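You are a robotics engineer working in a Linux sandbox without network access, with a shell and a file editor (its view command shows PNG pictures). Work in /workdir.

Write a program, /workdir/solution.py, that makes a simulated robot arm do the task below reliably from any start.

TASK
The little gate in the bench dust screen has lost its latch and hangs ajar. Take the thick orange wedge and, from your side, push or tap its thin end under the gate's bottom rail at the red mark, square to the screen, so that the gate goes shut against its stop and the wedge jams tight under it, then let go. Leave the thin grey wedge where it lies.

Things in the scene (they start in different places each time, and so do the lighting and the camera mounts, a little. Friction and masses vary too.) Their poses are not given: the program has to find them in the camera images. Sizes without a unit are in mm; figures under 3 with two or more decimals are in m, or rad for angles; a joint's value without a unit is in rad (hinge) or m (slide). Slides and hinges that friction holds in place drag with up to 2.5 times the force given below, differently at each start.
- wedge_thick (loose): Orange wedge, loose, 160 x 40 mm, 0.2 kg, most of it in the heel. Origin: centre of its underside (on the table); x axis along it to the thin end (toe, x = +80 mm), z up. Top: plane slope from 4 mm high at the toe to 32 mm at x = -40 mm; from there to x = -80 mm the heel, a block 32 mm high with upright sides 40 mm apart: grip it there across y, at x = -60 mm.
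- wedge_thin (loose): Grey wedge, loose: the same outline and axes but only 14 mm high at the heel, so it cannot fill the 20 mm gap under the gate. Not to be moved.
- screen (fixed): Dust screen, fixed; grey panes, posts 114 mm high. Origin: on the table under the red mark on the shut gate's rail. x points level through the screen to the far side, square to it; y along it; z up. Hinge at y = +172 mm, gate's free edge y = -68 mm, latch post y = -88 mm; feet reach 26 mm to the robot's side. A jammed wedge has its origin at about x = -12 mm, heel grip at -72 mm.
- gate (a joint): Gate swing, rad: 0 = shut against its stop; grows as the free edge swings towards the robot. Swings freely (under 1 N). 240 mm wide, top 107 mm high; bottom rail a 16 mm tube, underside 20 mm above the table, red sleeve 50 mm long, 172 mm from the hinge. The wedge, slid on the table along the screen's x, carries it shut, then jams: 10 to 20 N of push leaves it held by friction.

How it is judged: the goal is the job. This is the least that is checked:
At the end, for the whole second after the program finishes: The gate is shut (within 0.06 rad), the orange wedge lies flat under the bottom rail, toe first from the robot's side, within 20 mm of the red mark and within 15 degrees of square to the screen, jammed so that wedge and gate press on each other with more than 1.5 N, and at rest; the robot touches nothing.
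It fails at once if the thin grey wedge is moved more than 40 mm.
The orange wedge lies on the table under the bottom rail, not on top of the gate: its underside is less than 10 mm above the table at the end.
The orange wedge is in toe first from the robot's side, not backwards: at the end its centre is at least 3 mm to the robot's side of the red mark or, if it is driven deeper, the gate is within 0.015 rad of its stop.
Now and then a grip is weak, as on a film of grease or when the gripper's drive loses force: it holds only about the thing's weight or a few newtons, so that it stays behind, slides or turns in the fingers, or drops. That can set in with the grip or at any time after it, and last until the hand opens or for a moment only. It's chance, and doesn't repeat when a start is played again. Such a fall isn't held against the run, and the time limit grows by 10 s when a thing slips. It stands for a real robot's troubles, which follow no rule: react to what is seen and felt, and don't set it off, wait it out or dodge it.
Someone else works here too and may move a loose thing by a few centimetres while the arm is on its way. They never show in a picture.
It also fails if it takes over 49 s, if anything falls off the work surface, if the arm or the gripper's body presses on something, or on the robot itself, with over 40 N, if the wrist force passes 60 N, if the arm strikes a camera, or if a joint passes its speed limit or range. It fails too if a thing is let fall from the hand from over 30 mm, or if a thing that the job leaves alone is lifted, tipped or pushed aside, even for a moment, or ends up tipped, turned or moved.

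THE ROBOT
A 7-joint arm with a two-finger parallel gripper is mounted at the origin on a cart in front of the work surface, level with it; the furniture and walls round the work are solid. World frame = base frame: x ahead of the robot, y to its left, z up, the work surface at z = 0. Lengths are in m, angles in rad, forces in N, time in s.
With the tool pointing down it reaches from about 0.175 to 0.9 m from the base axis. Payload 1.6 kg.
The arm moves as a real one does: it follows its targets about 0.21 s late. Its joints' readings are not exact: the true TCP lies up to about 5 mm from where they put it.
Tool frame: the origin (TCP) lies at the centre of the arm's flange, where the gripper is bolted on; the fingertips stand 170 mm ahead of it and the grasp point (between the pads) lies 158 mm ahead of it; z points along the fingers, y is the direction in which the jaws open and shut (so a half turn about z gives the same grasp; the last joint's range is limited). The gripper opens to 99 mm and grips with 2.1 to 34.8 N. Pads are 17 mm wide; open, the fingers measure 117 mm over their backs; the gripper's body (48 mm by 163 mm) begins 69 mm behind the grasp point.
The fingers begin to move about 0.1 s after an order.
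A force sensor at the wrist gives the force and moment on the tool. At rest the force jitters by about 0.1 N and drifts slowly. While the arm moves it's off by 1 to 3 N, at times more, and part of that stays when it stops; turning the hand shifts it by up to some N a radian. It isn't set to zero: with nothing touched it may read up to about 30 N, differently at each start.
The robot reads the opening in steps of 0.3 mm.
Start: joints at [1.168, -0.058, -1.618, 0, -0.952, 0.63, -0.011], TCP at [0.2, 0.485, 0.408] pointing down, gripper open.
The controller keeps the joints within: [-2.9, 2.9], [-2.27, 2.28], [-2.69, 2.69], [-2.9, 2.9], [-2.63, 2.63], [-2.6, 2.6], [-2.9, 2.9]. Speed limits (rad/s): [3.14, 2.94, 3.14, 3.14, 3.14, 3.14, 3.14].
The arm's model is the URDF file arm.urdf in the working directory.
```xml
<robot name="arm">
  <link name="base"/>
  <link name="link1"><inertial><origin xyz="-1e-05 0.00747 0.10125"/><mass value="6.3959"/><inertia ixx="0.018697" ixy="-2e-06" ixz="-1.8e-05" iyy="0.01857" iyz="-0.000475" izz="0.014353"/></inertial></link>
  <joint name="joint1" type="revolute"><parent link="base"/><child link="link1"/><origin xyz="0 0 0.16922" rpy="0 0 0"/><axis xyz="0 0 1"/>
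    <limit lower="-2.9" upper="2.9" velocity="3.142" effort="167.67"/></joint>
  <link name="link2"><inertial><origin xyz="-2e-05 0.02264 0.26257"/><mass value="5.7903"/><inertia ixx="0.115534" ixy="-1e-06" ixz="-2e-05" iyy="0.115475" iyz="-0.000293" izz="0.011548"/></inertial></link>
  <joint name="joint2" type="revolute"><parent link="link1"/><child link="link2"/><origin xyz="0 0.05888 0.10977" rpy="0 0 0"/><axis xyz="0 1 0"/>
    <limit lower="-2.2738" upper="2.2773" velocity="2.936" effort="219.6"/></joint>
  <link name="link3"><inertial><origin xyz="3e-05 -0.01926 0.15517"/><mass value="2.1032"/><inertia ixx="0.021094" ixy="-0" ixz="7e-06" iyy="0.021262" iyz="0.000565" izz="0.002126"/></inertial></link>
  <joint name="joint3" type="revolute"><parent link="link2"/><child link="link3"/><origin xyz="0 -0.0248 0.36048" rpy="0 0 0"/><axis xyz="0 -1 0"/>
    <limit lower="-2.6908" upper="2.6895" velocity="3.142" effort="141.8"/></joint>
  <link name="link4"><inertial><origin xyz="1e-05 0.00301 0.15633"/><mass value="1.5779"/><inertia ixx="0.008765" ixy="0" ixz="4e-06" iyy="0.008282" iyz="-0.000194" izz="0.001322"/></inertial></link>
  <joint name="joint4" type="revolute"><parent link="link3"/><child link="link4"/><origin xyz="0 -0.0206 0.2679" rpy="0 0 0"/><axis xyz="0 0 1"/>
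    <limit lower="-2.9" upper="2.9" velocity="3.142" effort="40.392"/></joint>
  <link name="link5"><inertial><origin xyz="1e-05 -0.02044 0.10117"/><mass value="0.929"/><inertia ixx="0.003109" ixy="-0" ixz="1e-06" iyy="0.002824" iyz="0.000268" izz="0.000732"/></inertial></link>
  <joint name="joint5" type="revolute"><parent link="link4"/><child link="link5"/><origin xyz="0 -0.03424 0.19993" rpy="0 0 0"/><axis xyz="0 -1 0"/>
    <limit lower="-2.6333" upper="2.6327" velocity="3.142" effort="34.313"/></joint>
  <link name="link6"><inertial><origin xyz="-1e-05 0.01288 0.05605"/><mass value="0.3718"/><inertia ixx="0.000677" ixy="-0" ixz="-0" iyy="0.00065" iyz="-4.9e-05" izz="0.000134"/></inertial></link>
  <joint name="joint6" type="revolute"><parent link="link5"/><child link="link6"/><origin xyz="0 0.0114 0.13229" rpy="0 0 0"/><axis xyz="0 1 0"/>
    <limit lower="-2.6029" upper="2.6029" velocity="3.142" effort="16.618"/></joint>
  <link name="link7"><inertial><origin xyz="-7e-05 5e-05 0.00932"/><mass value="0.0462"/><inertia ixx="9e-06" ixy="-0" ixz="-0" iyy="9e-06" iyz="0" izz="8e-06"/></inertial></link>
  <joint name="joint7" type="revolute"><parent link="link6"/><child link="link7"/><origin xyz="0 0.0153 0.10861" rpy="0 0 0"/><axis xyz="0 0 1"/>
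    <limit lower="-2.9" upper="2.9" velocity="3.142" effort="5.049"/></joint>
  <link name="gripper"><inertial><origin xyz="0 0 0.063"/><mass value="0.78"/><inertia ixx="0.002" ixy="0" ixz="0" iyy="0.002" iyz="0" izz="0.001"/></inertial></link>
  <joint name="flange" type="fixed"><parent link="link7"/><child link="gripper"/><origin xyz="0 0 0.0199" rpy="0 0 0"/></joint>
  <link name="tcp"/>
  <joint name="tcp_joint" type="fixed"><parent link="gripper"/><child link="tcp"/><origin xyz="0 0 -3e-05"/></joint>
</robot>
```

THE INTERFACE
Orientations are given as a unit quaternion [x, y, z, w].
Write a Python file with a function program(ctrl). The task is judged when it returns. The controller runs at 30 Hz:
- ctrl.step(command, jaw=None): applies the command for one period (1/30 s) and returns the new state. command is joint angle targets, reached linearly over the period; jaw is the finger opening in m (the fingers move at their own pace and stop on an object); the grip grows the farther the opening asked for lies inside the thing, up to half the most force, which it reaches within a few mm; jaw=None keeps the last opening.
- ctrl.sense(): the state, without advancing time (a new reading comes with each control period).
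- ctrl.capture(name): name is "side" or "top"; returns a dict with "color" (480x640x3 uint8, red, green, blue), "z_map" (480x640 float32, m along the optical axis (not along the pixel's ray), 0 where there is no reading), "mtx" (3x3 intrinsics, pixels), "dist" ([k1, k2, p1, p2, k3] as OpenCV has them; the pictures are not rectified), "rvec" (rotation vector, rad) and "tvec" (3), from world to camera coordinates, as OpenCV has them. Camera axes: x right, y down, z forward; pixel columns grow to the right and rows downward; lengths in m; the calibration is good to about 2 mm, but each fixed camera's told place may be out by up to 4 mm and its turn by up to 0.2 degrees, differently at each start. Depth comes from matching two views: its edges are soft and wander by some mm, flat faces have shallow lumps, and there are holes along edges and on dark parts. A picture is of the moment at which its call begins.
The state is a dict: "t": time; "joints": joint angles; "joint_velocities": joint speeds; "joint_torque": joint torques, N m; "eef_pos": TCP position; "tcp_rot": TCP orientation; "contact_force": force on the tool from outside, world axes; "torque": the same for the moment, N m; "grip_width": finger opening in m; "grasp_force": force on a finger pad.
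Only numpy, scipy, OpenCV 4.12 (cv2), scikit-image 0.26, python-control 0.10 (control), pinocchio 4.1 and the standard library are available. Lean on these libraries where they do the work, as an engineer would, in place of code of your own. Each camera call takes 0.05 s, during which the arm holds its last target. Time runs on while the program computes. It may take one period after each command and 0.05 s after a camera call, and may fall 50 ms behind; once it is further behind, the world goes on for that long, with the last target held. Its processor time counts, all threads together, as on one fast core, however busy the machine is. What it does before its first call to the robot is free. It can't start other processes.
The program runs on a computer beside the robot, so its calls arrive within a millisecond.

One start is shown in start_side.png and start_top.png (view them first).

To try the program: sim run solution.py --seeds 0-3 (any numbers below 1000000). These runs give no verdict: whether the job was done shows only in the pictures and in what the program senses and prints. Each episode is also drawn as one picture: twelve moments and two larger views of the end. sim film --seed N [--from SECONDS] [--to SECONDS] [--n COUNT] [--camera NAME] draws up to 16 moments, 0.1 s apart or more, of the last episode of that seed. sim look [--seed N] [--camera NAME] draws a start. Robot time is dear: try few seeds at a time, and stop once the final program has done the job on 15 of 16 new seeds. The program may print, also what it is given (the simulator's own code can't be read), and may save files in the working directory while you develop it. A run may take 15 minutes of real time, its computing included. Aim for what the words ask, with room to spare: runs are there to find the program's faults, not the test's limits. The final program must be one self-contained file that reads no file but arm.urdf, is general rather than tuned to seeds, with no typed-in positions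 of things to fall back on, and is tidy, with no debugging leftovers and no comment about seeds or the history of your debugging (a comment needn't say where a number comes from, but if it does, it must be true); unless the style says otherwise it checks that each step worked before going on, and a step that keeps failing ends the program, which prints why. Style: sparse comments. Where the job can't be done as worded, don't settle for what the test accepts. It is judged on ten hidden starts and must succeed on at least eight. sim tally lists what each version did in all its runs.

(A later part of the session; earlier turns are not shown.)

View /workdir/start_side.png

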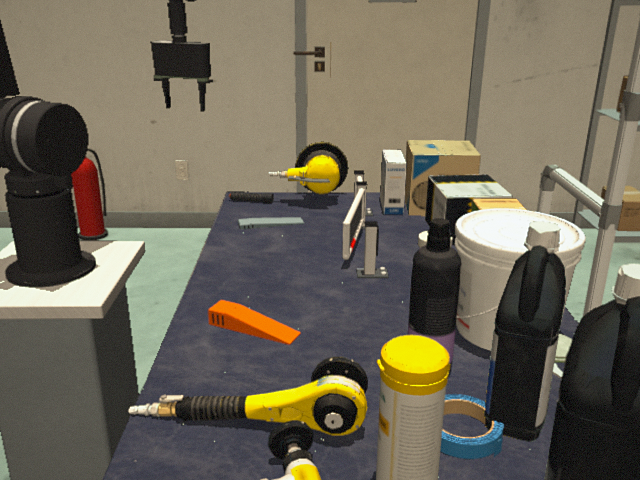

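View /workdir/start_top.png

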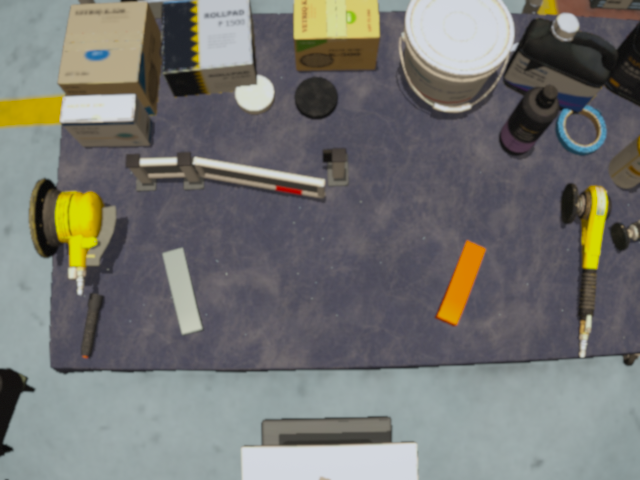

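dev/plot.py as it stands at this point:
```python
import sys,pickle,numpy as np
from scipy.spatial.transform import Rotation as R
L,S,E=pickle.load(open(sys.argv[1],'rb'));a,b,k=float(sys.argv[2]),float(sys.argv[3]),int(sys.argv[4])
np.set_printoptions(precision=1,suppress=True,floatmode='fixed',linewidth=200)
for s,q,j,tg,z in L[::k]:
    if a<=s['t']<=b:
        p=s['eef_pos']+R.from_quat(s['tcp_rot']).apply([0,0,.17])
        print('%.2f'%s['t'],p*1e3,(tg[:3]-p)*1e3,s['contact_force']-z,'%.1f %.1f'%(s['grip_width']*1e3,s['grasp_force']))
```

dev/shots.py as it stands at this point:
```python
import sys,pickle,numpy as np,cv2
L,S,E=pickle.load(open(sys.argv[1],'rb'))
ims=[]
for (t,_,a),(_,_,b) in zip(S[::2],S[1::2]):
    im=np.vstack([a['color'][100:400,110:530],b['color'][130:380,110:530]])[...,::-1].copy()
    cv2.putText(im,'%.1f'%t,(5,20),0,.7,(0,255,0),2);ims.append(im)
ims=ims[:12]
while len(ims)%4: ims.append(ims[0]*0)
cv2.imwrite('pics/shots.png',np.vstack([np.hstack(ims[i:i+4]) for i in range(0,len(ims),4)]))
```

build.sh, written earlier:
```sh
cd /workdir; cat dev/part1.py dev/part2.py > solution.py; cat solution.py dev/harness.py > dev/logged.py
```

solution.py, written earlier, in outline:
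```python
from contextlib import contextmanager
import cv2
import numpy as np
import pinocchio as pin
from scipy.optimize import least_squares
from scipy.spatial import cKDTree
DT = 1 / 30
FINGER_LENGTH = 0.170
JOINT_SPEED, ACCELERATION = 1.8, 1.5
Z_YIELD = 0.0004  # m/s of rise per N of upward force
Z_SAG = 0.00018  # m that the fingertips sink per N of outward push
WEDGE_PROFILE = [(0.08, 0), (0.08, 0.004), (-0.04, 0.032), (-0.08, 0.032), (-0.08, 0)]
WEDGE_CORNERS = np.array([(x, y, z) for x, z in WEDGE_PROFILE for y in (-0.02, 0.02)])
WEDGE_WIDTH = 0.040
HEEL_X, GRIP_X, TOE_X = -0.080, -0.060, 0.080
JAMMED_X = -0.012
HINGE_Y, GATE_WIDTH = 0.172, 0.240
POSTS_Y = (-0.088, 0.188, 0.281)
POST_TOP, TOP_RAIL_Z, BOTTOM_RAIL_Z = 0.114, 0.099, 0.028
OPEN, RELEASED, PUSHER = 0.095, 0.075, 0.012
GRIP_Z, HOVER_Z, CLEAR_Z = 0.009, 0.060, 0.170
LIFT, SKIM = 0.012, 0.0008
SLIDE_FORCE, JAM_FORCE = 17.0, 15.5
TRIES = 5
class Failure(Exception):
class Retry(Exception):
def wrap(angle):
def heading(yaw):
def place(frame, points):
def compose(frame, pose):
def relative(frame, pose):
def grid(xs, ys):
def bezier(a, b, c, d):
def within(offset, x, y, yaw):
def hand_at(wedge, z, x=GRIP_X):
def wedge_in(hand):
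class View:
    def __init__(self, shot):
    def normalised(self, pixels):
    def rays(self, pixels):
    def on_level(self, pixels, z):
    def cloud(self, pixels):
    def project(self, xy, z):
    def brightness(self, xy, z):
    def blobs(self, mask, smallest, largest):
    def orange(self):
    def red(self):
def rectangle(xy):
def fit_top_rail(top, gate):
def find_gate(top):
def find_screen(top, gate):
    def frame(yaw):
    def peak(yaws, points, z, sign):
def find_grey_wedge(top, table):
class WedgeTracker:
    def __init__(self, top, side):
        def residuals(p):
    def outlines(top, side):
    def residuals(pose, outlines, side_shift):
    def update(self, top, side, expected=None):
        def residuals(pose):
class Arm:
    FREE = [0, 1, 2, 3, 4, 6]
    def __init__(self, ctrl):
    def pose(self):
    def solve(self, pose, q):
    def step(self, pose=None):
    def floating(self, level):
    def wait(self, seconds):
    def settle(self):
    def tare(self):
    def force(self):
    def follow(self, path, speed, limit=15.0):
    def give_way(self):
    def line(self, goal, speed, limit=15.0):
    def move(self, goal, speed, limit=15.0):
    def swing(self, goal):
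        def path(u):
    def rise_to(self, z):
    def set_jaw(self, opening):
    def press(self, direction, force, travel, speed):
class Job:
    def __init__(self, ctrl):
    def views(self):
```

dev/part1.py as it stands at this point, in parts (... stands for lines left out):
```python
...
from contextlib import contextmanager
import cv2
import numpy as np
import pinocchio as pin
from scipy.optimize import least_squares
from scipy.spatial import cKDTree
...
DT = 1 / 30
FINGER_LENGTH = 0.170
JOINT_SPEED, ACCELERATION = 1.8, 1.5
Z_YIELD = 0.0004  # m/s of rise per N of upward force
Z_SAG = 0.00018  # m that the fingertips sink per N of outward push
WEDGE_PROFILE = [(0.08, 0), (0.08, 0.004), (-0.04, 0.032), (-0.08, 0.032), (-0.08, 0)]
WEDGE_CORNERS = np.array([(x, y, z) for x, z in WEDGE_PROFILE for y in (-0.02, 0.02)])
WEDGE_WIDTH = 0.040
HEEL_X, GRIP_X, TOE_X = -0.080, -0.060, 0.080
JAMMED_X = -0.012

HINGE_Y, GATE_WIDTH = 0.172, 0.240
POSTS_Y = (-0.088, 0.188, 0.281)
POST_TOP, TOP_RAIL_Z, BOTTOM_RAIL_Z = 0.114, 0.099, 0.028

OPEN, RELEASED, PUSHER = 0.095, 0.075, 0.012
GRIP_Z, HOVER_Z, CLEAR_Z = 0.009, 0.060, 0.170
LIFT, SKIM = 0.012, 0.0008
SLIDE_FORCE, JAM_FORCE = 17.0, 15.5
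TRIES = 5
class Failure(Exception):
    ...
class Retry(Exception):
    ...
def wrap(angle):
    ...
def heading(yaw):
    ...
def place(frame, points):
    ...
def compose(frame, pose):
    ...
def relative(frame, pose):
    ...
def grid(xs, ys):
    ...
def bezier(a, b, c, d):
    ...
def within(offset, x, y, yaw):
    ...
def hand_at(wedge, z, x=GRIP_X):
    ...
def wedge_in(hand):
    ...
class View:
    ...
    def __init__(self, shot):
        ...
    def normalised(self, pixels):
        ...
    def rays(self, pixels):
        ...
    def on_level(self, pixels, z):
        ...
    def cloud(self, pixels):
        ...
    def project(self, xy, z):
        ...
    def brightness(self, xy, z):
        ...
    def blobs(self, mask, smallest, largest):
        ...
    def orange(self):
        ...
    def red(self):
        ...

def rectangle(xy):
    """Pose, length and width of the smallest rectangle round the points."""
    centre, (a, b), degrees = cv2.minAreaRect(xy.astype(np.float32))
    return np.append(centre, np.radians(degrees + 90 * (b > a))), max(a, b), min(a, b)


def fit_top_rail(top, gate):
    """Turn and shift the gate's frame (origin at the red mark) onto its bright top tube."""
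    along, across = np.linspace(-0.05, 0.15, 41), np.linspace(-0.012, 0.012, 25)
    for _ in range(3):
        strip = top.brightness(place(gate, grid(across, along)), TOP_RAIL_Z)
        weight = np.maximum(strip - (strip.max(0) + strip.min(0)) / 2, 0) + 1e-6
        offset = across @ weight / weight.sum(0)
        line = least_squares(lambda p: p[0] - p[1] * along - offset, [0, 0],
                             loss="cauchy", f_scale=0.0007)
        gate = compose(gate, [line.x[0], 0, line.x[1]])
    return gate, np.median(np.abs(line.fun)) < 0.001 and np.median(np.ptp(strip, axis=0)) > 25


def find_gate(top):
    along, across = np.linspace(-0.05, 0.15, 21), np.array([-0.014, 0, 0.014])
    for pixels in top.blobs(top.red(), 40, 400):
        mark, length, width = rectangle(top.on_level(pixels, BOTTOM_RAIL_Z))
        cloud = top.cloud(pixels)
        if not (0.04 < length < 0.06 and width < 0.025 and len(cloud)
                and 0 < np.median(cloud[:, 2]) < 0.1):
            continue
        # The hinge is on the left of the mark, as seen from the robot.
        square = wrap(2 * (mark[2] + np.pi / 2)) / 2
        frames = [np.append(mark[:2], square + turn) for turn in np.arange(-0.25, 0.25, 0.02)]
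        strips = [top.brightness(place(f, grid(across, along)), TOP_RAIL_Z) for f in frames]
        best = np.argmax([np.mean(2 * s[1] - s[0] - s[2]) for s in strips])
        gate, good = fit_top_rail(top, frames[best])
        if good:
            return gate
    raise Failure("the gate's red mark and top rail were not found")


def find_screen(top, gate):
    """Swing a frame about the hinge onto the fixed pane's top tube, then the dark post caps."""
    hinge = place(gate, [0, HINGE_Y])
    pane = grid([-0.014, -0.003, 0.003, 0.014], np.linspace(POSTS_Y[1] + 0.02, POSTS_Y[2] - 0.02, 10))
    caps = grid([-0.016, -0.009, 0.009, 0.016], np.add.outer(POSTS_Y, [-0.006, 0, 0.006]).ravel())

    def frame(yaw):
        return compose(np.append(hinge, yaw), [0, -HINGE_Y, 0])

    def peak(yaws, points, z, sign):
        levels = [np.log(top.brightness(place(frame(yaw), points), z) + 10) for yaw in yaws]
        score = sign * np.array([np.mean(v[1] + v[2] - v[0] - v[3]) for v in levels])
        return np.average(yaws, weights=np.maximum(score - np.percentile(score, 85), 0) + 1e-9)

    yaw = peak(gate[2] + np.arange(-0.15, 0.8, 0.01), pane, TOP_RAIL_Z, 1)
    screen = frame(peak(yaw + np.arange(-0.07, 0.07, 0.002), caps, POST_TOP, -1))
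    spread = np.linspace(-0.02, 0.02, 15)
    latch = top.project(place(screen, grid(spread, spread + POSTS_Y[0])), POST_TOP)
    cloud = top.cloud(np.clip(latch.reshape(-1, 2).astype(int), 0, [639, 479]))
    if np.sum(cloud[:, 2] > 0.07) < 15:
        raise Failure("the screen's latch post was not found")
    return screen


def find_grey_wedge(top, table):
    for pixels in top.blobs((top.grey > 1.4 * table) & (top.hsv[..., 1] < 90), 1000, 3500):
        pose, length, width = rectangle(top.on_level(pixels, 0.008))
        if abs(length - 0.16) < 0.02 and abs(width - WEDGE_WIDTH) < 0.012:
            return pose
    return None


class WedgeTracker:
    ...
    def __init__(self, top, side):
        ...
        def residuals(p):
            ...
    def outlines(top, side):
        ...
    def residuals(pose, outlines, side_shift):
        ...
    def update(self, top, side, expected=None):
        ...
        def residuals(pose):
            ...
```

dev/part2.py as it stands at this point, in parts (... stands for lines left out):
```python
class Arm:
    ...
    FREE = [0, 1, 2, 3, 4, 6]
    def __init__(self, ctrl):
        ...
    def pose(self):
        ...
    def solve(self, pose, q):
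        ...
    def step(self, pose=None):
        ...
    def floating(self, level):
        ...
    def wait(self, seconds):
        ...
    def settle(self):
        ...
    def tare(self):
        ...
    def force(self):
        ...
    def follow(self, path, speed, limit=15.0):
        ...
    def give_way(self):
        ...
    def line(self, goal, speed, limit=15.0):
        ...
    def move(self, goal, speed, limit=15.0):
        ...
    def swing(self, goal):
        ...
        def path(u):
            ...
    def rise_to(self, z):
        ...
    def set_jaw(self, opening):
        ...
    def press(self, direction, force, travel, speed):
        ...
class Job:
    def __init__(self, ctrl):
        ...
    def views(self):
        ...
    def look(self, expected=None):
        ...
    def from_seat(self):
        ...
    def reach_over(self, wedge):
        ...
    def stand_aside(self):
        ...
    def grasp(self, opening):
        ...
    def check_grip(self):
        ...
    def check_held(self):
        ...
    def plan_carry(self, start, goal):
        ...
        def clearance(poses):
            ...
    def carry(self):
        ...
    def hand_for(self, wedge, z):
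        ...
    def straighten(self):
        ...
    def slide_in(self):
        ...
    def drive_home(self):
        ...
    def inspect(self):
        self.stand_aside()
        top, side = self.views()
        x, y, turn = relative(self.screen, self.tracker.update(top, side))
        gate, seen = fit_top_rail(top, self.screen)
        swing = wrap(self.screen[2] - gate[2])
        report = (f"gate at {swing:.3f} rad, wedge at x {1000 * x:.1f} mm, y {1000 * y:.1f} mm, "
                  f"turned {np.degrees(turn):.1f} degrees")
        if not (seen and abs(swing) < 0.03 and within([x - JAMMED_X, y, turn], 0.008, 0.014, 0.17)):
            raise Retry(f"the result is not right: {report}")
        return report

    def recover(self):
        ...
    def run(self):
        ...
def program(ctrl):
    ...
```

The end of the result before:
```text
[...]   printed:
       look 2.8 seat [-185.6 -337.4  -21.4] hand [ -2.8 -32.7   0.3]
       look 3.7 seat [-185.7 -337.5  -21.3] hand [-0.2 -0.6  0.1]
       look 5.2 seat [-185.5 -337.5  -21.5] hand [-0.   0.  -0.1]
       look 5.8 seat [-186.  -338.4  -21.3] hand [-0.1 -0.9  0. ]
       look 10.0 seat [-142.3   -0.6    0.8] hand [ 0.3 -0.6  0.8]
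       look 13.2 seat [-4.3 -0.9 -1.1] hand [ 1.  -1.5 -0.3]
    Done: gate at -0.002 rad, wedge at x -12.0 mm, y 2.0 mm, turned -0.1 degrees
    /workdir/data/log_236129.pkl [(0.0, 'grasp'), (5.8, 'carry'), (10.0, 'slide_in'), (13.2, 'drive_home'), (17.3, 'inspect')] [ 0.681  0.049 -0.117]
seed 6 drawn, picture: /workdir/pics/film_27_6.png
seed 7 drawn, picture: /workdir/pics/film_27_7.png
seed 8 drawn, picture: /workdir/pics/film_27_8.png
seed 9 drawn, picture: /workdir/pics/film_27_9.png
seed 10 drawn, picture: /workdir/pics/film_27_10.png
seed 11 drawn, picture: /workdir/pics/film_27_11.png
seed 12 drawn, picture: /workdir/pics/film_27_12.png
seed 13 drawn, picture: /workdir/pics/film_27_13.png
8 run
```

```bash
cd /workdir; python3 dev/plot.py data/log_183183.pkl 11.5 18 3; python3 dev/shots.py data/log_183183.pkl
```

View /workdir/pics/shots.png

```text
11.51 [558.5 -53.6  10.3] [13.6  2.2  0.1] [-0.7 -1.1 -0.6] 39.9 17.4
11.61 [565.3 -52.6  10.2] [13.4  2.2  0.3] [-1.3 -1.6 -0.8] 39.9 17.4
11.71 [572.1 -51.5  10.2] [12.9  2.2  0.4] [-1.1 -1.0 -2.0] 39.9 17.4
11.81 [578.6 -50.3  10.2] [12.8  2.2  0.2] [-0.6 -0.7 -1.7] 39.9 17.4
11.91 [585.1 -49.3  10.3] [12.8  2.2  0.0] [-0.8 -1.7 -1.5] 39.9 17.4
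12.01 [591.7 -48.2  10.3] [11.9  2.1 -0.1] [-0.3 -1.9 -1.4] 39.9 17.4
12.11 [598.0 -47.2  10.2] [ 9.9  1.8 -0.1] [-0.7 -0.6 -2.5] 39.9 17.4
12.21 [603.3 -46.2  10.1] [ 7.7  1.3 -0.0] [-0.5 -1.6 -1.9] 39.9 17.4
12.31 [607.5 -45.4  10.1] [ 5.6  0.9 -0.2] [-0.4 -1.0 -1.2] 39.9 17.4
12.41 [610.2 -44.9  10.0] [ 4.2  0.6 -0.1] [-1.6 -0.2 -1.4] 39.9 17.4
12.51 [611.4 -44.4   9.6] [4.2 0.3 0.5] [-2.9 -0.9 -1.3] 39.9 17.4
12.61 [612.0 -44.2   9.4] [4.8 0.3 1.1] [-5.0 -1.2 -1.5] 39.9 17.4
12.71 [612.3 -44.0   9.3] [5.7 0.3 1.6] [-7.0 -2.1 -1.3] 39.9 17.4
12.81 [612.5 -43.9   9.2] [6.7 0.4 1.9] [-9.1 -2.6 -1.1] 39.9 17.4
12.91 [612.6 -43.8   9.3] [7.8 0.5 2.2] [-10.6  -3.2  -1.0] 39.9 17.4
13.01 [612.6 -43.8   9.2] [8.9 0.7 2.5] [-12.2  -3.7  -0.8] 39.9 17.4
13.11 [612.8 -43.6   9.1] [9.9 0.7 2.9] [-13.2  -4.2  -1.2] 39.9 17.4
13.21 [613.0 -43.5   9.1] [10.9  0.8  3.1] [-14.4  -4.8  -1.5] 39.9 17.4
13.31 [613.4 -43.3   9.0] [11.7  0.8  3.4] [-15.2  -4.4  -2.2] 39.9 17.4
13.41 [613.7 -43.1   8.9] [12.5  0.8  3.7] [-16.9  -4.6  -1.8] 39.9 17.4
13.51 [613.9 -43.0   8.8] [-0.1 -0.1  0.0] [-16.7  -4.6  -0.7] 39.9 17.4
13.61 [617.1 -43.1   9.3] [-3.3 -0.0 -0.5] [0.3 0.4 2.9] 43.0 0.0
13.71 [619.4 -43.1  11.0] [-5.6 -0.0 -2.1] [ 0.1 -0.3  2.5] 64.5 0.0
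13.81 [617.6 -42.9  11.0] [-3.8 -0.2 -2.1] [ 0.1 -0.1  2.7] 73.7 0.0
13.91 [615.8 -42.7  10.1] [-2.0 -0.4 -1.3] [-0.1 -0.2  2.7] 74.9 0.0
14.11 [614.5 -42.7   9.4] [-1.9 -0.6 -0.6] [-0.1  0.2  0.3] 74.9 0.0
14.21 [613.8 -42.8   8.1] [-6.2 -1.4  0.8] [ 0.3 -0.1 -0.0] 74.9 0.0
14.31 [609.6 -43.3   7.9] [-10.0  -2.2   1.0] [ 0.0  0.4 -0.3] 74.9 0.0
14.41 [604.8 -44.3   8.9] [-14.7  -2.8   0.1] [ 0.9 -0.2  0.1] 74.9 0.0
14.51 [597.8 -45.8   9.2] [-17.0  -2.9  -0.3] [ 0.7  0.2 -0.5] 74.9 0.0
14.61 [588.9 -47.4   9.2] [-16.2  -2.7  -0.2] [ 0.8 -0.2 -0.0] 74.9 0.0
14.71 [580.3 -48.8   9.3] [-12.7  -2.1  -0.3] [ 0.4 -0.3  0.2] 74.9 0.0
14.81 [573.5 -49.9   9.5] [-6.9 -1.1 -0.5] [-0.1 -0.3  0.3] 74.9 0.0
14.91 [569.5 -50.7   9.7] [-3.0 -0.4 -0.7] [0.1 0.2 0.4] 74.9 0.0
15.01 [568.0 -50.9   9.5] [-1.5 -0.1 -0.5] [0.3 0.3 0.2] 71.8 0.0
15.11 [567.2 -51.0   8.9] [-0.7 -0.1  0.1] [0.1 0.4 0.1] 50.0 0.0
15.21 [566.8 -51.0   8.6] [-0.2 -0.0  0.4] [0.2 0.1 0.2] 23.9 0.0
15.31 [566.6 -51.0   8.6] [-0.1 -0.0  0.4] [0.3 0.1 0.0] 13.5 0.0
15.41 [566.6 -51.1   8.8] [-0.0  0.0  0.2] [0.2 0.0 0.1] 12.3 0.0
15.51 [566.6 -51.0   8.9] [1.9 0.3 0.1] [-0.0 -0.0  0.0] 12.0 0.0
15.61 [567.1 -51.1   9.0] [3.3 0.7 0.0] [-0.3  0.0  0.2] 12.0 0.0
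15.71 [569.0 -51.3   9.2] [ 3.4  1.2 -0.2] [-0.0 -0.1 -0.1] 12.0 0.0
15.81 [570.9 -50.9   9.2] [ 3.5  1.2 -0.2] [-0.4 -0.2  0.2] 12.0 0.0
15.91 [572.7 -50.4   9.0] [3.6 1.0 0.0] [-0.2 -0.3 -0.0] 12.0 0.0
16.01 [574.5 -49.9   8.9] [3.8 0.8 0.1] [-0.5 -0.1  0.1] 12.0 0.0
16.11 [576.4 -49.5   8.9] [3.8 0.8 0.2] [-0.2  0.3 -0.2] 12.0 0.4
16.21 [576.5 -49.3   8.9] [5.4 0.9 0.6] [-6.3 -3.3  5.1] 12.0 3.2
16.31 [576.5 -49.3   8.9] [6.5 1.0 1.5] [-9.5 -4.0  7.3] 12.0 4.8
16.41 [576.5 -49.3   9.0] [7.2 1.1 2.2] [-11.0  -4.8   6.3] 12.0 5.6
16.51 [576.5 -49.3   9.0] [7.9 1.2 2.6] [-11.5  -5.6   4.1] 12.0 5.9
16.61 [576.5 -49.2   9.1] [8.6 1.3 2.8] [-11.8  -6.2   2.3] 12.0 6.1
16.71 [576.5 -49.2   9.1] [9.3 1.4 3.0] [-12.5  -6.7   1.7] 12.0 6.5
16.81 [576.5 -49.2   9.2] [9.9 1.5 3.1] [-13.4  -7.1   1.6] 12.0 6.9
16.91 [576.5 -49.2   9.2] [10.6  1.6  3.3] [-14.3  -7.6   1.7] 12.0 7.4
17.01 [576.5 -49.2   9.2] [11.1  1.7  3.5] [-15.2  -8.1   1.8] 12.0 7.9
17.11 [576.5 -49.2   9.2] [11.1  1.7  3.4] [-16.0  -8.3   2.4] 12.0 8.4
17.21 [576.4 -49.1   9.2] [11.1  1.6  3.5] [-16.4  -8.3   2.4] 12.0 8.5
17.31 [576.5 -49.2   9.2] [10.8  1.6  3.4] [-16.4  -8.4   2.3] 12.0 8.6
17.41 [576.5 -49.2   9.2] [6.4 0.9 2.6] [-16.0  -8.4   2.2] 12.0 8.4
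17.51 [576.4 -49.2   9.2] [-0.6 -0.3  1.4] [-12.0  -8.1   2.3] 12.0 6.4
17.61 [576.4 -49.3   9.1] [-7.0 -1.3  0.3] [-3.7 -4.1 -2.1] 12.0 2.0
17.71 [575.3 -49.0   9.8] [-8.7 -2.1 -0.8] [ 0.1 -0.3 -0.1] 12.0 0.0
17.81 [571.0 -49.6  10.2] [-4.4 -1.4  3.6] [-0.7 -0.1 -0.1] 12.0 0.0
17.91 [568.4 -50.2  11.6] [-1.8 -0.8 15.2] [-0.5 -0.0 -0.5] 12.0 0.0
```

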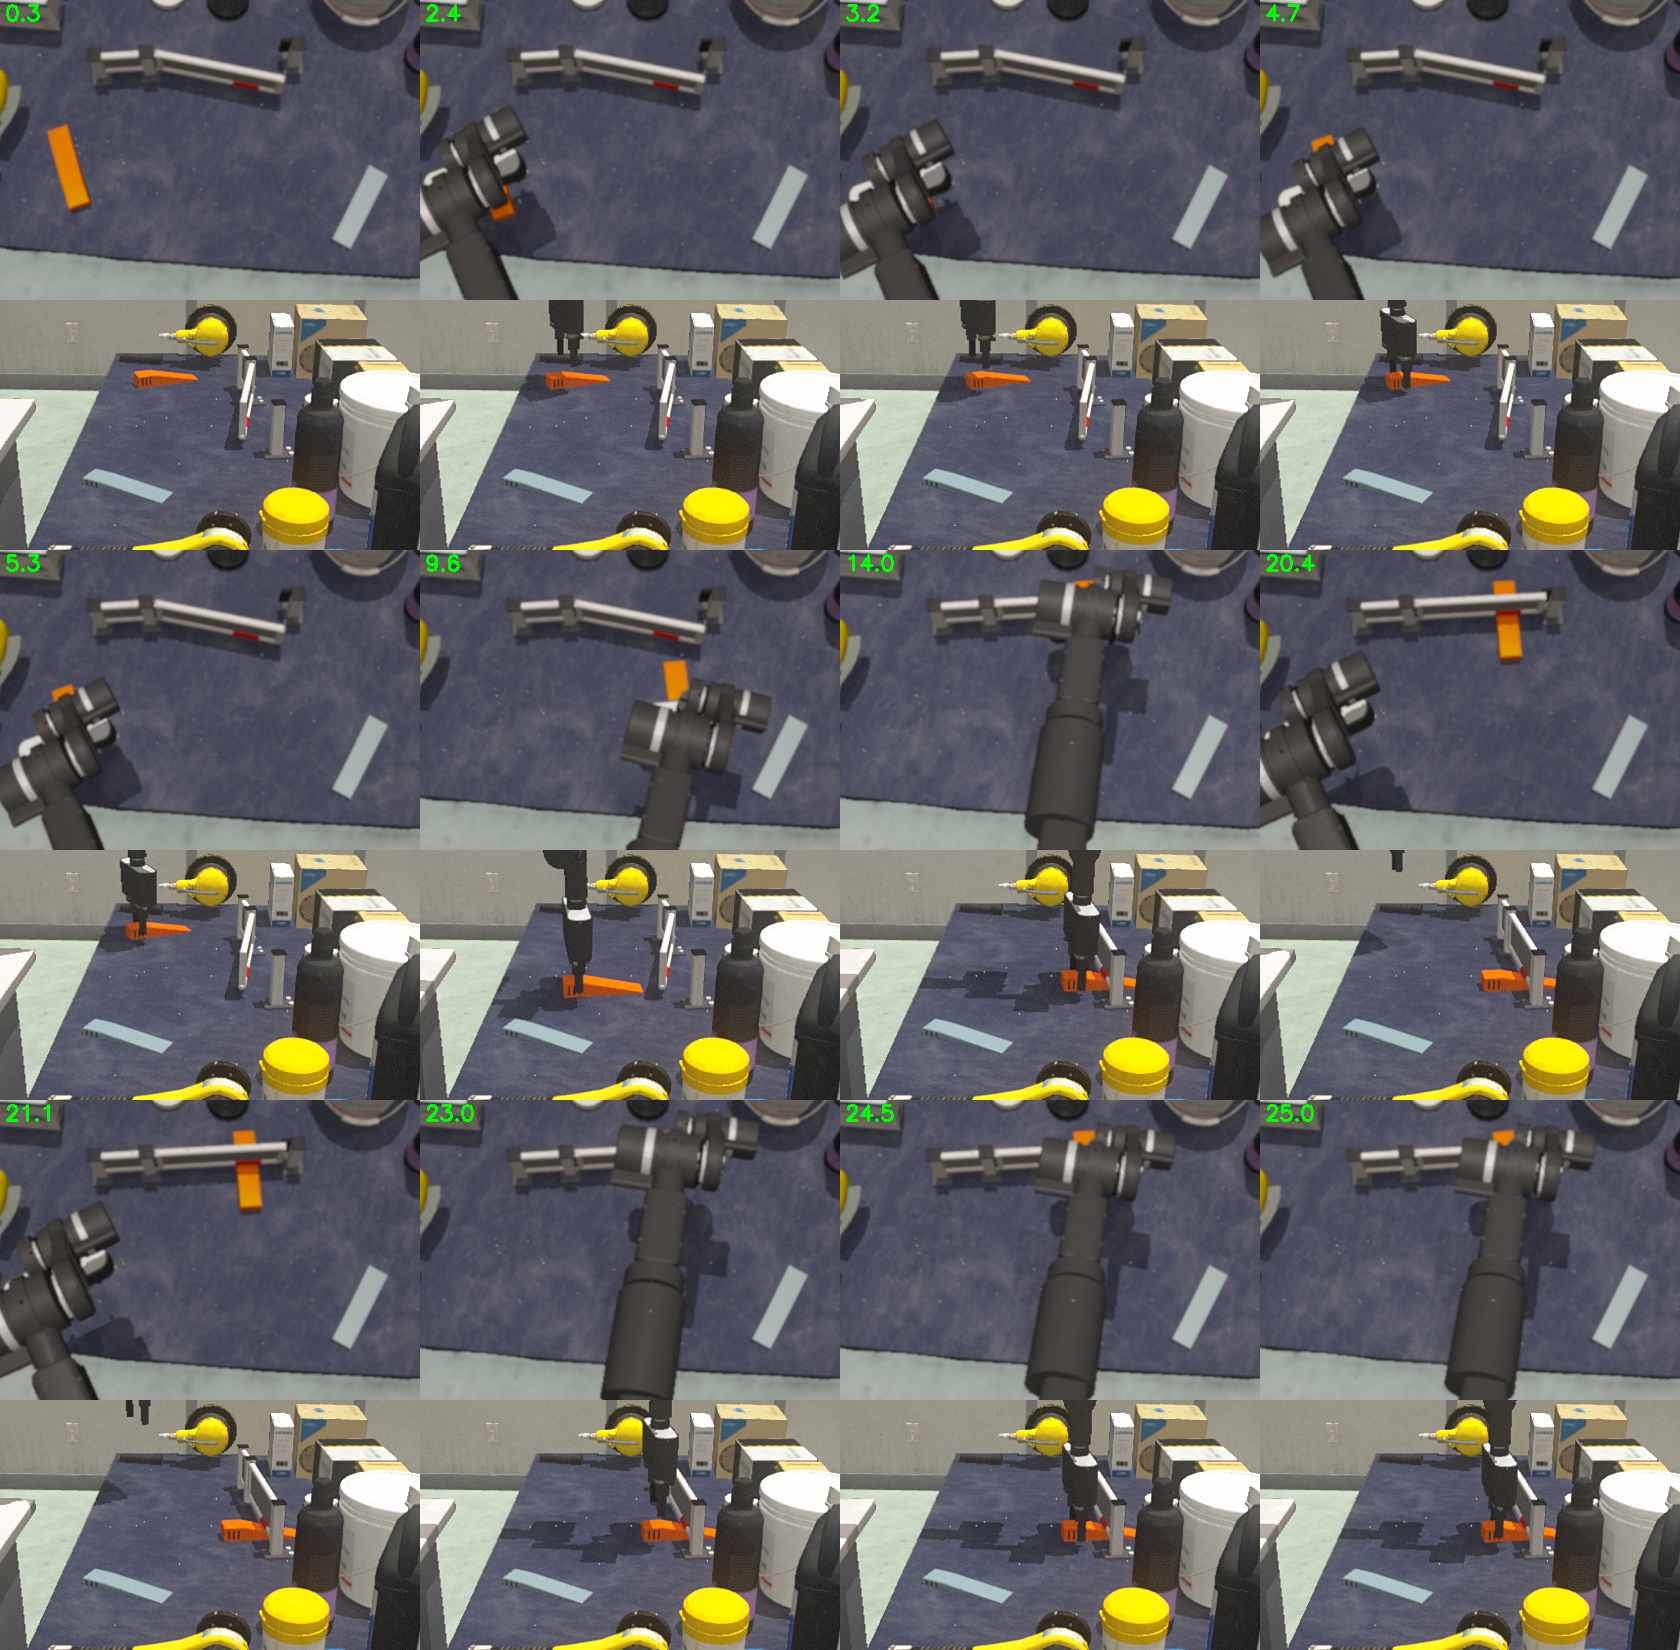

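```bash
cd /workdir; cat > dev/t3.py <<'E'
import sys,pickle,glob;sys.path.insert(0,'.')
from solution import *
rows=[]
for f in sorted(glob.glob('data/log_*')):
    L,S,E=pickle.load(open(f,'rb'))
    top=View(S[0][2]);g=find_gate(top);s=find_screen(top,g)
    ti=[t for t,n in E if n=='inspect']
    if not ti: continue
    end=View([x for t,n,x in S if n=='top' and t>ti[0]][0]);g2,ok=fit_top_rail(end,s)
    print(f,s.round(4),'ajar %.3f'%(s[2]-g[2]),'end',relative(s,g2).round(4),ok)
    if '183183' in f or len(rows)<2:
      xy=place(s,grid(np.arange(.05,-.08,-.0005),np.arange(.33,-.13,-.0005)));r=[]
      for v in(top,end):
        im=cv2.remap(v.color,v.project(xy,.114),None,2)[...,::-1].copy();im=cv2.convertScaleAbs(im,alpha=1.7)
        for y in POSTS_Y:
            c=np.array([(.33-y)/.0005,.05/.0005]);cv2.rectangle(im,tuple((c-25).astype(int)),tuple((c+25).astype(int)),(0,255,0))
        r.append(im)
      rows.append(np.hstack(r))
cv2.imwrite('pics/d.png',np.vstack(rows))
for i in range(6):
    top=View(pickle.load(open(f'data/seed{i}.pkl','rb'))['top'][0]);print(i,find_screen(top,find_gate(top)).round(4))
E
python3 dev/t3.py
```

View /workdir/pics/d.png

```text
data/log_11256.pkl [ 0.6065 -0.0067 -0.2311] ajar 0.150 end [0.0015 0.     0.0066] True
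data/log_183183.pkl [ 0.6915 -0.0355  0.1672] ajar 0.302 end [-0.0058  0.     -0.035 ] True
data/log_236129.pkl [ 0.6813  0.0485 -0.1166] ajar 0.187 end [0.0004 0.     0.0018] True
data/log_318386.pkl [ 0.6508 -0.0298 -0.0591] ajar 0.295 end [ 0.0008 -0.      0.0022] True
data/log_497755.pkl [0.6293 0.0666 0.1343] ajar 0.136 end [ 0.0009 -0.      0.0043] True
data/log_506329.pkl [ 0.6867 -0.0478 -0.1738] ajar 0.247 end [ 0.0007 -0.      0.0041] True
data/log_65574.pkl [ 0.6589  0.0552 -0.1308] ajar 0.189 end [ 0.0005 -0.      0.0018] True
data/log_77244.pkl [ 0.6238  0.0638 -0.1582] ajar 0.151 end [0.0005 0.     0.0027] True
0 [ 0.661  -0.0401 -0.2366]
1 [0.6443 0.0666 0.2119]
2 [ 0.6274 -0.0343 -0.2003]
3 [ 0.6088 -0.0483  0.04  ]
4 [ 0.6803 -0.0035 -0.2077]
5 [ 0.6721  0.0403 -0.1056]
```

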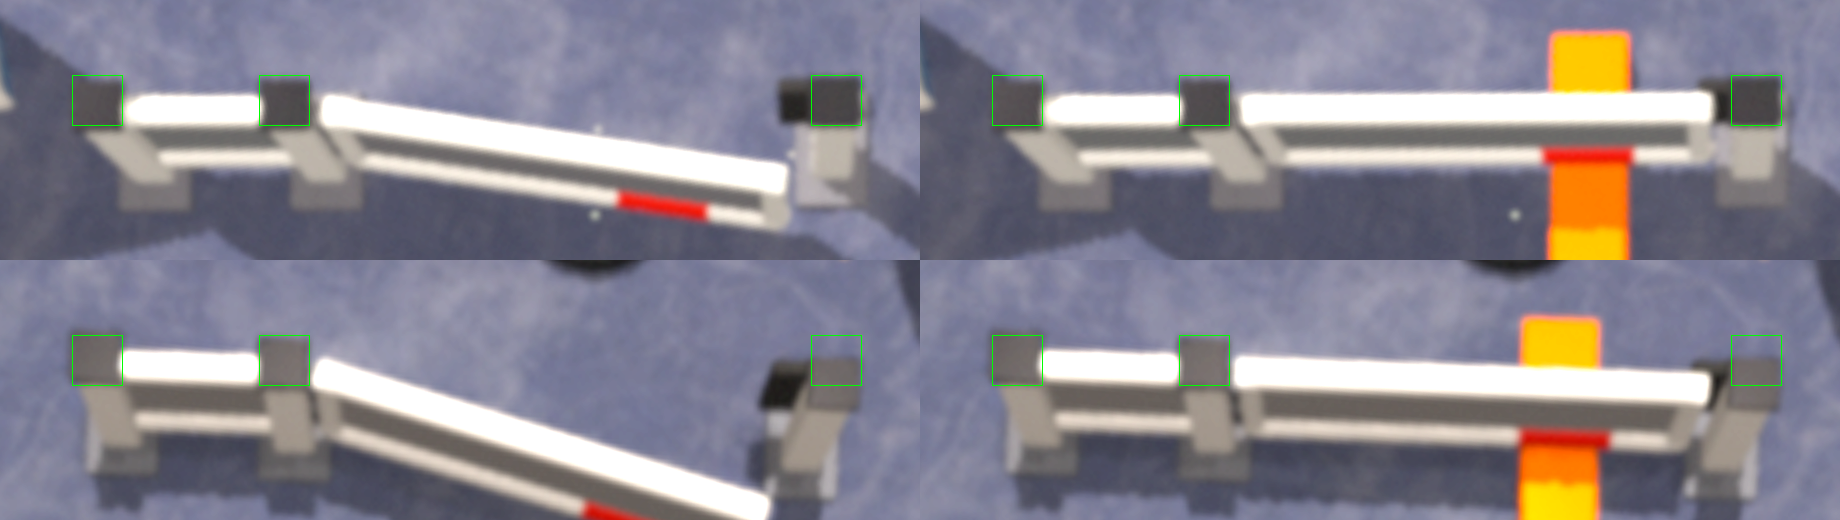

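```bash
cd /workdir; cat > dev/t4.py <<'E'
import sys,pickle,glob;sys.path.insert(0,'.')
from solution import *
cases=[]
for f in sorted(glob.glob('data/log_*')):
    L,S,E=pickle.load(open(f,'rb'))
    top=View(S[0][2]);g=find_gate(top);s=find_screen(top,g)
    ti=[t for t,n in E if n=='inspect']
    end=View([x for t,n,x in S if n=='top' and t>ti[0]][0]);g2,ok=fit_top_rail(end,s)
    cases.append((S[0][2],g2[2]))
for i,e in enumerate([.003,.004,.004,.003,.005,.003]):
    c=pickle.load(open(f'data/seed{i}.pkl','rb'))['top'][0];top=View(c);cases.append((c,find_screen(top,find_gate(top))[2]+e))
pickle.dump(cases,open('data/cases.pkl','wb'))
for c,truth in cases:
    top=View(c);g=find_gate(top);hinge=place(g,[0,HINGE_Y])
    fr=lambda yaw:compose(np.append(hinge,yaw),[0,-HINGE_Y,0])
    along=np.linspace(.208,.261,12);across=np.linspace(-.012,.012,25)
    f=fr(truth+.02)
    strip=top.brightness(place(f,grid(across,along)),TOP_RAIL_Z)
    w=np.maximum(strip-(strip.max(0)+strip.min(0))/2,0);off=across@w/w.sum(0)
    a=.02-(off@(along-HINGE_Y))/((along-HINGE_Y)@(along-HINGE_Y))
    ys=np.arange(-.06,.06,.002);sc=[];sd=[]
    for y in ys:
        p=place(fr(truth+y),grid([-.016,-.009,.009,.016],POSTS_Y[0]+np.array([-.006,-.003,0,.003,.006])))
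        v=np.log(cv2.remap(top.color.astype('f4'),top.project(p,POST_TOP),None,1).mean(1)+10)
        sc.append(np.linalg.norm(v[3]-v[2])+np.linalg.norm(v[0]-v[1]))
        p=place(fr(truth+y),grid([.009,.013,.017],[-.071,-.068,-.065]))
        sd.append(top.brightness(p,.085).mean())
    sd=np.array(sd)
    print('pane %.4f  edges %.3f  stop %.4f'%(a,ys[np.argmax(sc)],np.average(ys,weights=np.maximum(sd.min()+8-sd,0))),sd.min().round())
E
python3 dev/t4.py
```

```text
pane -0.0073  edges -0.010  stop -0.0368 23.0
pane -0.0030  edges -0.014  stop -0.0361 19.0
pane -0.0030  edges -0.010  stop -0.0385 35.0
pane -0.0102  edges -0.008  stop -0.0341 34.0
pane -0.0043  edges -0.008  stop -0.0391 19.0
pane -0.0017  edges -0.008  stop -0.0377 25.0
pane -0.0067  edges -0.012  stop -0.0397 15.0
pane -0.0038  edges -0.012  stop -0.0347 16.0
pane -0.0035  edges -0.006  stop -0.0379 27.0
pane -0.0033  edges -0.010  stop -0.0357 25.0
pane -0.0089  edges -0.006  stop -0.0322 21.0
pane -0.0071  edges -0.008  stop -0.0325 26.0
pane -0.0030  edges -0.010  stop -0.0402 17.0
pane -0.0046  edges -0.014  stop -0.0422 14.0
```

```bash
cd /workdir; python3 - <<'E'
s=open('dev/part1.py').read()
a=s.index('def fit_top_rail');b=s.index('def find_gate')
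s=s[:a]+'''def tube_contrast(top, frame, along):
    """How much brighter the frame's y axis is than both its sides, at the top tubes' height."""
    near, middle, far = top.brightness(place(frame, grid([-0.014, 0, 0.014], along)), TOP_RAIL_Z)
    return np.mean(middle - np.maximum(near, far))


def tube_offsets(top, frame, along):
    """The x of the bright top tube's centre at each y along the frame."""
    across = np.linspace(-0.012, 0.012, 25)
    strip = top.brightness(place(frame, grid(across, along)), TOP_RAIL_Z)
    weight = np.maximum(strip - (strip.max(0) + strip.min(0)) / 2, 0) + 1e-6
    return across @ weight / weight.sum(0)


def fit_top_rail(top, gate):
    """Turn and shift the gate's frame (origin at the red mark) onto its top tube."""
    for _ in range(3):
        offsets = tube_offsets(top, gate, GATE_SPAN)
        line = least_squares(lambda p: p[0] - p[1] * GATE_SPAN - offsets, [0, 0],
                             loss="cauchy", f_scale=0.0007)
        gate = compose(gate, [line.x[0], 0, line.x[1]])
    return gate, np.median(np.abs(line.fun)) < 0.001 and tube_contrast(top, gate, GATE_SPAN) > 15


'''+s[b:]
s=s.replace('''    along, across = np.linspace(-0.05, 0.15, 21), np.array([-0.014, 0, 0.014])
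''','')
s=s.replace('''        strips = [top.brightness(place(f, grid(across, along)), TOP_RAIL_Z) for f in frames]
        best = np.argmax([np.mean(2 * s[1] - s[0] - s[2]) for s in strips])
        gate, good = fit_top_rail(top, frames[best])
''','''        gate, good = fit_top_rail(top, max(frames, key=lambda f: tube_contrast(top, f, GATE_SPAN)))
''')
a=s.index('def find_screen');b=s.index('def find_grey')
s=s[:a]+'''def find_screen(top, gate):
    """Swing a frame about the hinge until it meets the latch post and the fixed pane's top tube."""
    hinge = place(gate, [0, HINGE_Y])
    latch = grid(np.linspace(-0.025, 0.015, 12), POSTS_Y[0] + np.linspace(-0.012, 0.008, 6))

    def frame(yaw):
        return compose(np.append(hinge, yaw), [0, -HINGE_Y, 0])

    def has_post(yaw):
        pixels = top.project(place(frame(yaw), latch), POST_TOP).reshape(-1, 2)
        heights = top.cloud(np.clip(pixels.astype(int), 0, [639, 479]))[:, 2]
        return np.sum((heights > 0.06) & (heights < 0.13)) >= 5

    yaws = filter(has_post, gate[2] + np.arange(-0.05, 0.8, 0.02))
    yaw = max(yaws, key=lambda yaw: tube_contrast(top, frame(yaw), PANE_SPAN), default=None)
    if yaw is not None:
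        for _ in range(4):
            yaw -= np.median(tube_offsets(top, frame(yaw), PANE_SPAN) / (PANE_SPAN - HINGE_Y))
        if has_post(yaw) and tube_contrast(top, frame(yaw), PANE_SPAN) > 15:
            return frame(yaw)
    raise Failure("the screen's latch post and fixed pane were not found")


'''+s[b:]
s=s.replace('''POST_TOP, TOP''','''GATE_SPAN, PANE_SPAN = np.linspace(-0.05, 0.15, 41), np.linspace(0.21, 0.26, 12)
POST_TOP, TOP''',1)
s=s.replace("TRIES = 5\n","TRIES = 5\nLATEST_REDO = 34.0  # s; after this a wedge that is already in is left alone\n")
open('dev/part1.py','w').write(s)
s=open('dev/part2.py').read()
s=s.replace('''            raise Retry(f"the result is not right: {report}")
''','''            trouble = Retry if self.arm.state["t"] < LATEST_REDO else Failure
            raise trouble(f"the result is not right: {report}")
''')
open('dev/part2.py','w').write(s)
E
sh dev/build.sh; cat > dev/t5.py <<'E'
import sys,pickle;sys.path.insert(0,'.')
from solution import *
for c,truth in pickle.load(open('data/cases.pkl','rb')):
    out=[]
    for gain in (1,.6,1.3):
        top=View(dict(c,color=cv2.convertScaleAbs(c['color'],alpha=gain)));g=find_gate(top);s=find_screen(top,g)
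        out+=[s[2]-truth]
        if gain==1:
            k=[tube_contrast(top,g,GATE_SPAN),tube_contrast(top,s,PANE_SPAN)]
            ys=np.arange(-.3,.3,.01);lat=grid(np.linspace(-0.025, 0.015, 12), POSTS_Y[0] + np.linspace(-0.012, 0.008, 6))
            h=top.cloud(top.project(place(s,lat),POST_TOP).reshape(-1,2).astype(int))[:,2];k.append(np.sum((h>.06)&(h<.13)))
            k.append(len(max(top.blobs(top.red(),40,400),key=len)))
    print(np.round(out,4),np.round(k))
E
python3 dev/t5.py
```

```text
[-0.0076 -0.0075 -0.0064] [127. 134.  29. 135.]
[-0.0028 -0.0028 -0.0015] [134. 134.  51. 135.]
[-0.0032 -0.0033 -0.0028] [133. 135.  49. 138.]
[-0.0105 -0.0104 -0.0096] [122. 126.  43. 120.]
[-0.0048 -0.0033 -0.0039] [137. 138.  62. 169.]
[-0.0015 -0.0015 -0.0015] [135. 131.  28. 134.]
[-0.0072 -0.0071 -0.0065] [130. 137.  36. 162.]
[-0.004  -0.0035 -0.0037] [139. 138.  28. 134.]
[-0.0037 -0.004  -0.0031] [145. 147.  45. 159.]
[-0.0038 -0.0037 -0.0037] [124. 128.  52. 157.]
[-0.0087 -0.0086 -0.008 ] [136. 136.  33. 141.]
[-0.0069 -0.0068 -0.0065] [131. 136.  38. 150.]
[-0.003  -0.003  -0.0024] [130. 137.  31. 149.]
[-0.005  -0.0048 -0.0042] [126. 132.  33. 156.]
```

```bash
cd /workdir; rm data/log_*; cat > dev/fault.py <<'E'
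_step=_C.step
F={'done':False,'on':None}
def _fstep(s,q,jaw=None):
    t=s.c.sense()['t'];t0,name=EV[-1]
    stage,delay,width,dur=MODE
    if not F['done'] and F['on'] is None and name==stage and t-t0>delay: F['on']=t;print('   fault on',t)
    act=F['on'] is not None and not F['done']
    if act and (jaw>0.05 or t-F['on']>dur): F['done']=True;act=False
    r=_step(s,q,width if act else jaw)
    if act: r=dict(r,grasp_force=17.0)
    return r
_C.step=_fstep
E
i=9; for m in "('carry',0,.041,99)" "('carry',1.1,.048,.4)" "('carry',1.0,.07,1.0)" "('slide_in',0.6,.041,99)"; do (cat dev/logged.py; echo "MODE=$m"; cat dev/fault.py) > dev/faulty.py; echo $m; sim run dev/faulty.py --seeds $i; i=$((i+1)); done
```

```text
('carry',0,.041,99)
seed 9: ran (27.69 s, 0.16 s of it while the program computed)
  peaks (forces smoothed over 0.04 s; joint_speed as a share of its limit): {'wrist_N': 17.46, 'joint_speed': 0.28}; upsets: ['wedge_thick was moved 22 mm at 1.1 s']
  printed:
       look 1.9 seat [-193.1  343.1   16.9] hand [-22.8  -1.7   0.6]
       look 2.7 seat [-192.7  342.3   18.6] hand [-0.7 -0.9  1.7]
       look 4.2 seat [-192.6  341.9   17.5] hand [-0.3 -0.5 -1.1]
       look 4.8 seat [-191.8  340.1   17.6] hand [ 0.1 -2.3 -1.1]
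       fault on 4.9
       look 7.5 seat [-159.4    2.4    6.1] hand [1.7 1.9 6.1]
       look 11.0 seat [-139.9    1.5   -0.9] hand [-131.7  -11.1    5.2]
    11.0 s: the wedge did not slide straight in
       look 12.2 seat [-139.7    1.2   -1. ] hand [-131.3  -11.2    5.1]
       look 14.5 seat [-139.9    1.1    1.1] hand [-0.7  0.   2. ]
       look 16.0 seat [-139.9    1.5    0.7] hand [-0.2  0.5 -0.3]
       look 16.5 seat [-139.2   -1.3    2.4] hand [ 0.7 -2.7  1.4]
       look 19.7 seat [-5.8  0.2 -0.4] hand [-0.2 -2.5  1. ]
    Done: gate at -0.003 rad, wedge at x -12.4 mm, y 1.8 mm, turned -1.3 degrees
    /workdir/data/log_183183.pkl [(0.0, 'grasp'), (4.8, 'carry'), (7.5, 'slide_in'), (12.2, 'grasp'), (16.5, 'slide_in'), (19.7, 'drive_home'), (23.6, 'inspect')] [ 0.685 -0.036  0.129]
seed 9 drawn, picture: /workdir/pics/film_28_9.png
1 run
('carry',1.1,.048,.4)
seed 10: ran (20.28 s, 0.12 s of it while the program computed)
  peaks (forces smoothed over 0.04 s; joint_speed as a share of its limit): {'wrist_N': 18.44, 'joint_speed': 0.5}
  printed:
       look 2.9 seat [-202.9 -227.8   29.8] hand [-0.3  0.2  0.1]
       look 4.4 seat [-203.1 -227.7   29.6] hand [-0.2  0.4 -0.3]
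       look 5.0 seat [-202.5 -228.6   30.6] hand [ 0.3 -1.2  0.8]
       fault on 6.0917
       look 7.4 seat [-159.6   -0.3   -3.2] hand [-2.1  0.2 -3.1]
       look 11.3 seat [-11.1  -2.9   2.5] hand [-4.5 -2.7 -0.8]
    Done: gate at -0.002 rad, wedge at x -12.4 mm, y -5.2 mm, turned -0.1 degrees
    /workdir/data/log_506329.pkl [(0.0, 'grasp'), (5.0, 'carry'), (7.4, 'slide_in'), (11.3, 'drive_home'), (16.4, 'inspect')] [ 0.687 -0.048 -0.171]
seed 10 drawn, picture: /workdir/pics/film_29_10.png
1 run
('carry',1.0,.07,1.0)
seed 11: ran (22.12 s, 0.12 s of it while the program computed)
  peaks (forces smoothed over 0.04 s; joint_speed as a share of its limit): {'wrist_N': 17.51, 'joint_speed': 0.43}
  printed:
       look 2.0 seat [-238.9  240.3   -7.8] hand [ 0.5 -1.3  0.3]
       look 3.5 seat [-238.5  240.3   -8.2] hand [ 0.3 -0.  -0.4]
       look 4.1 seat [-238.8  239.6   -8.1] hand [ 0.1 -0.8 -0.3]
       fault on 5.125
    6.3 s: the heel is not held firmly between the fingers
       look 7.7 seat [-137.3    1.2    4.3] hand [-3.4  1.3  4.3]
       look 8.5 seat [-137.4    1.1    4.1] hand [-0.2 -0.  -0.1]
       look 10.0 seat [-137.1    1.6    3.6] hand [-0.   0.5 -0.5]
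       look 10.5 seat [-136.9   -0.3    5.1] hand [ 0.3 -1.6  1.1]
       look 13.7 seat [-4.9  0.5  0.1] hand [-0.4 -1.   1.1]
    Done: gate at -0.008 rad, wedge at x -11.5 mm, y 0.0 mm, turned 0.2 degrees
    /workdir/data/log_11256.pkl [(0.0, 'grasp'), (4.1, 'carry'), (7.7, 'grasp'), (10.5, 'slide_in'), (13.7, 'drive_home'), (18.3, 'inspect')] [ 0.606 -0.007 -0.232]
seed 11 drawn, picture: /workdir/pics/film_30_11.png
1 run
('slide_in',0.6,.041,99)
seed 12: ran (28.64 s, 0.17 s of it while the program computed)
  peaks (forces smoothed over 0.04 s; joint_speed as a share of its limit): {'wrist_N': 18.17, 'joint_speed': 0.41}
  printed:
       look 2.8 seat [-101.3 -327.   -12.7] hand [-0.8 -0.7  0.2]
       look 4.3 seat [-101.4 -327.   -12.6] hand [-0.2 -0.   0.2]
       look 4.9 seat [-101.3 -326.6  -13. ] hand [-0.1  0.4 -0.2]
       look 9.1 seat [-132.3    1.3    0.6] hand [1.3 1.3 0.6]
       fault on 9.775
       look 12.2 seat [-112.3    0.3    1. ] hand [-105.3    0.7    1.6]
    12.2 s: the wedge did not slide straight in
       look 13.5 seat [-1.118e+02 -0.000e+00  1.000e-01] hand [-104.3    0.2    0.7]
       look 15.7 seat [-1.105e+02  1.000e-01  5.000e-01] hand [ 0.7 -0.   0.4]
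       look 17.2 seat [-1.104e+02  6.000e-01  1.000e-01] hand [-0.1  0.4 -0.4]
       look 17.7 seat [-1.106e+02  9.000e-01  1.000e-01] hand [-0.1  0.8 -0.4]
       look 20.5 seat [-5.5 -0.3 -0.7] hand [-1.5  0.6 -1.1]
    Done: gate at -0.004 rad, wedge at x -12.2 mm, y 0.5 mm, turned -0.1 degrees
    /workdir/data/log_77244.pkl [(0.0, 'grasp'), (4.9, 'carry'), (9.1, 'slide_in'), (13.5, 'grasp'), (17.7, 'slide_in'), (20.5, 'drive_home'), (24.8, 'inspect')] [ 0.624  0.064 -0.159]
seed 12 drawn, picture: /workdir/pics/film_31_12.png
1 run
```

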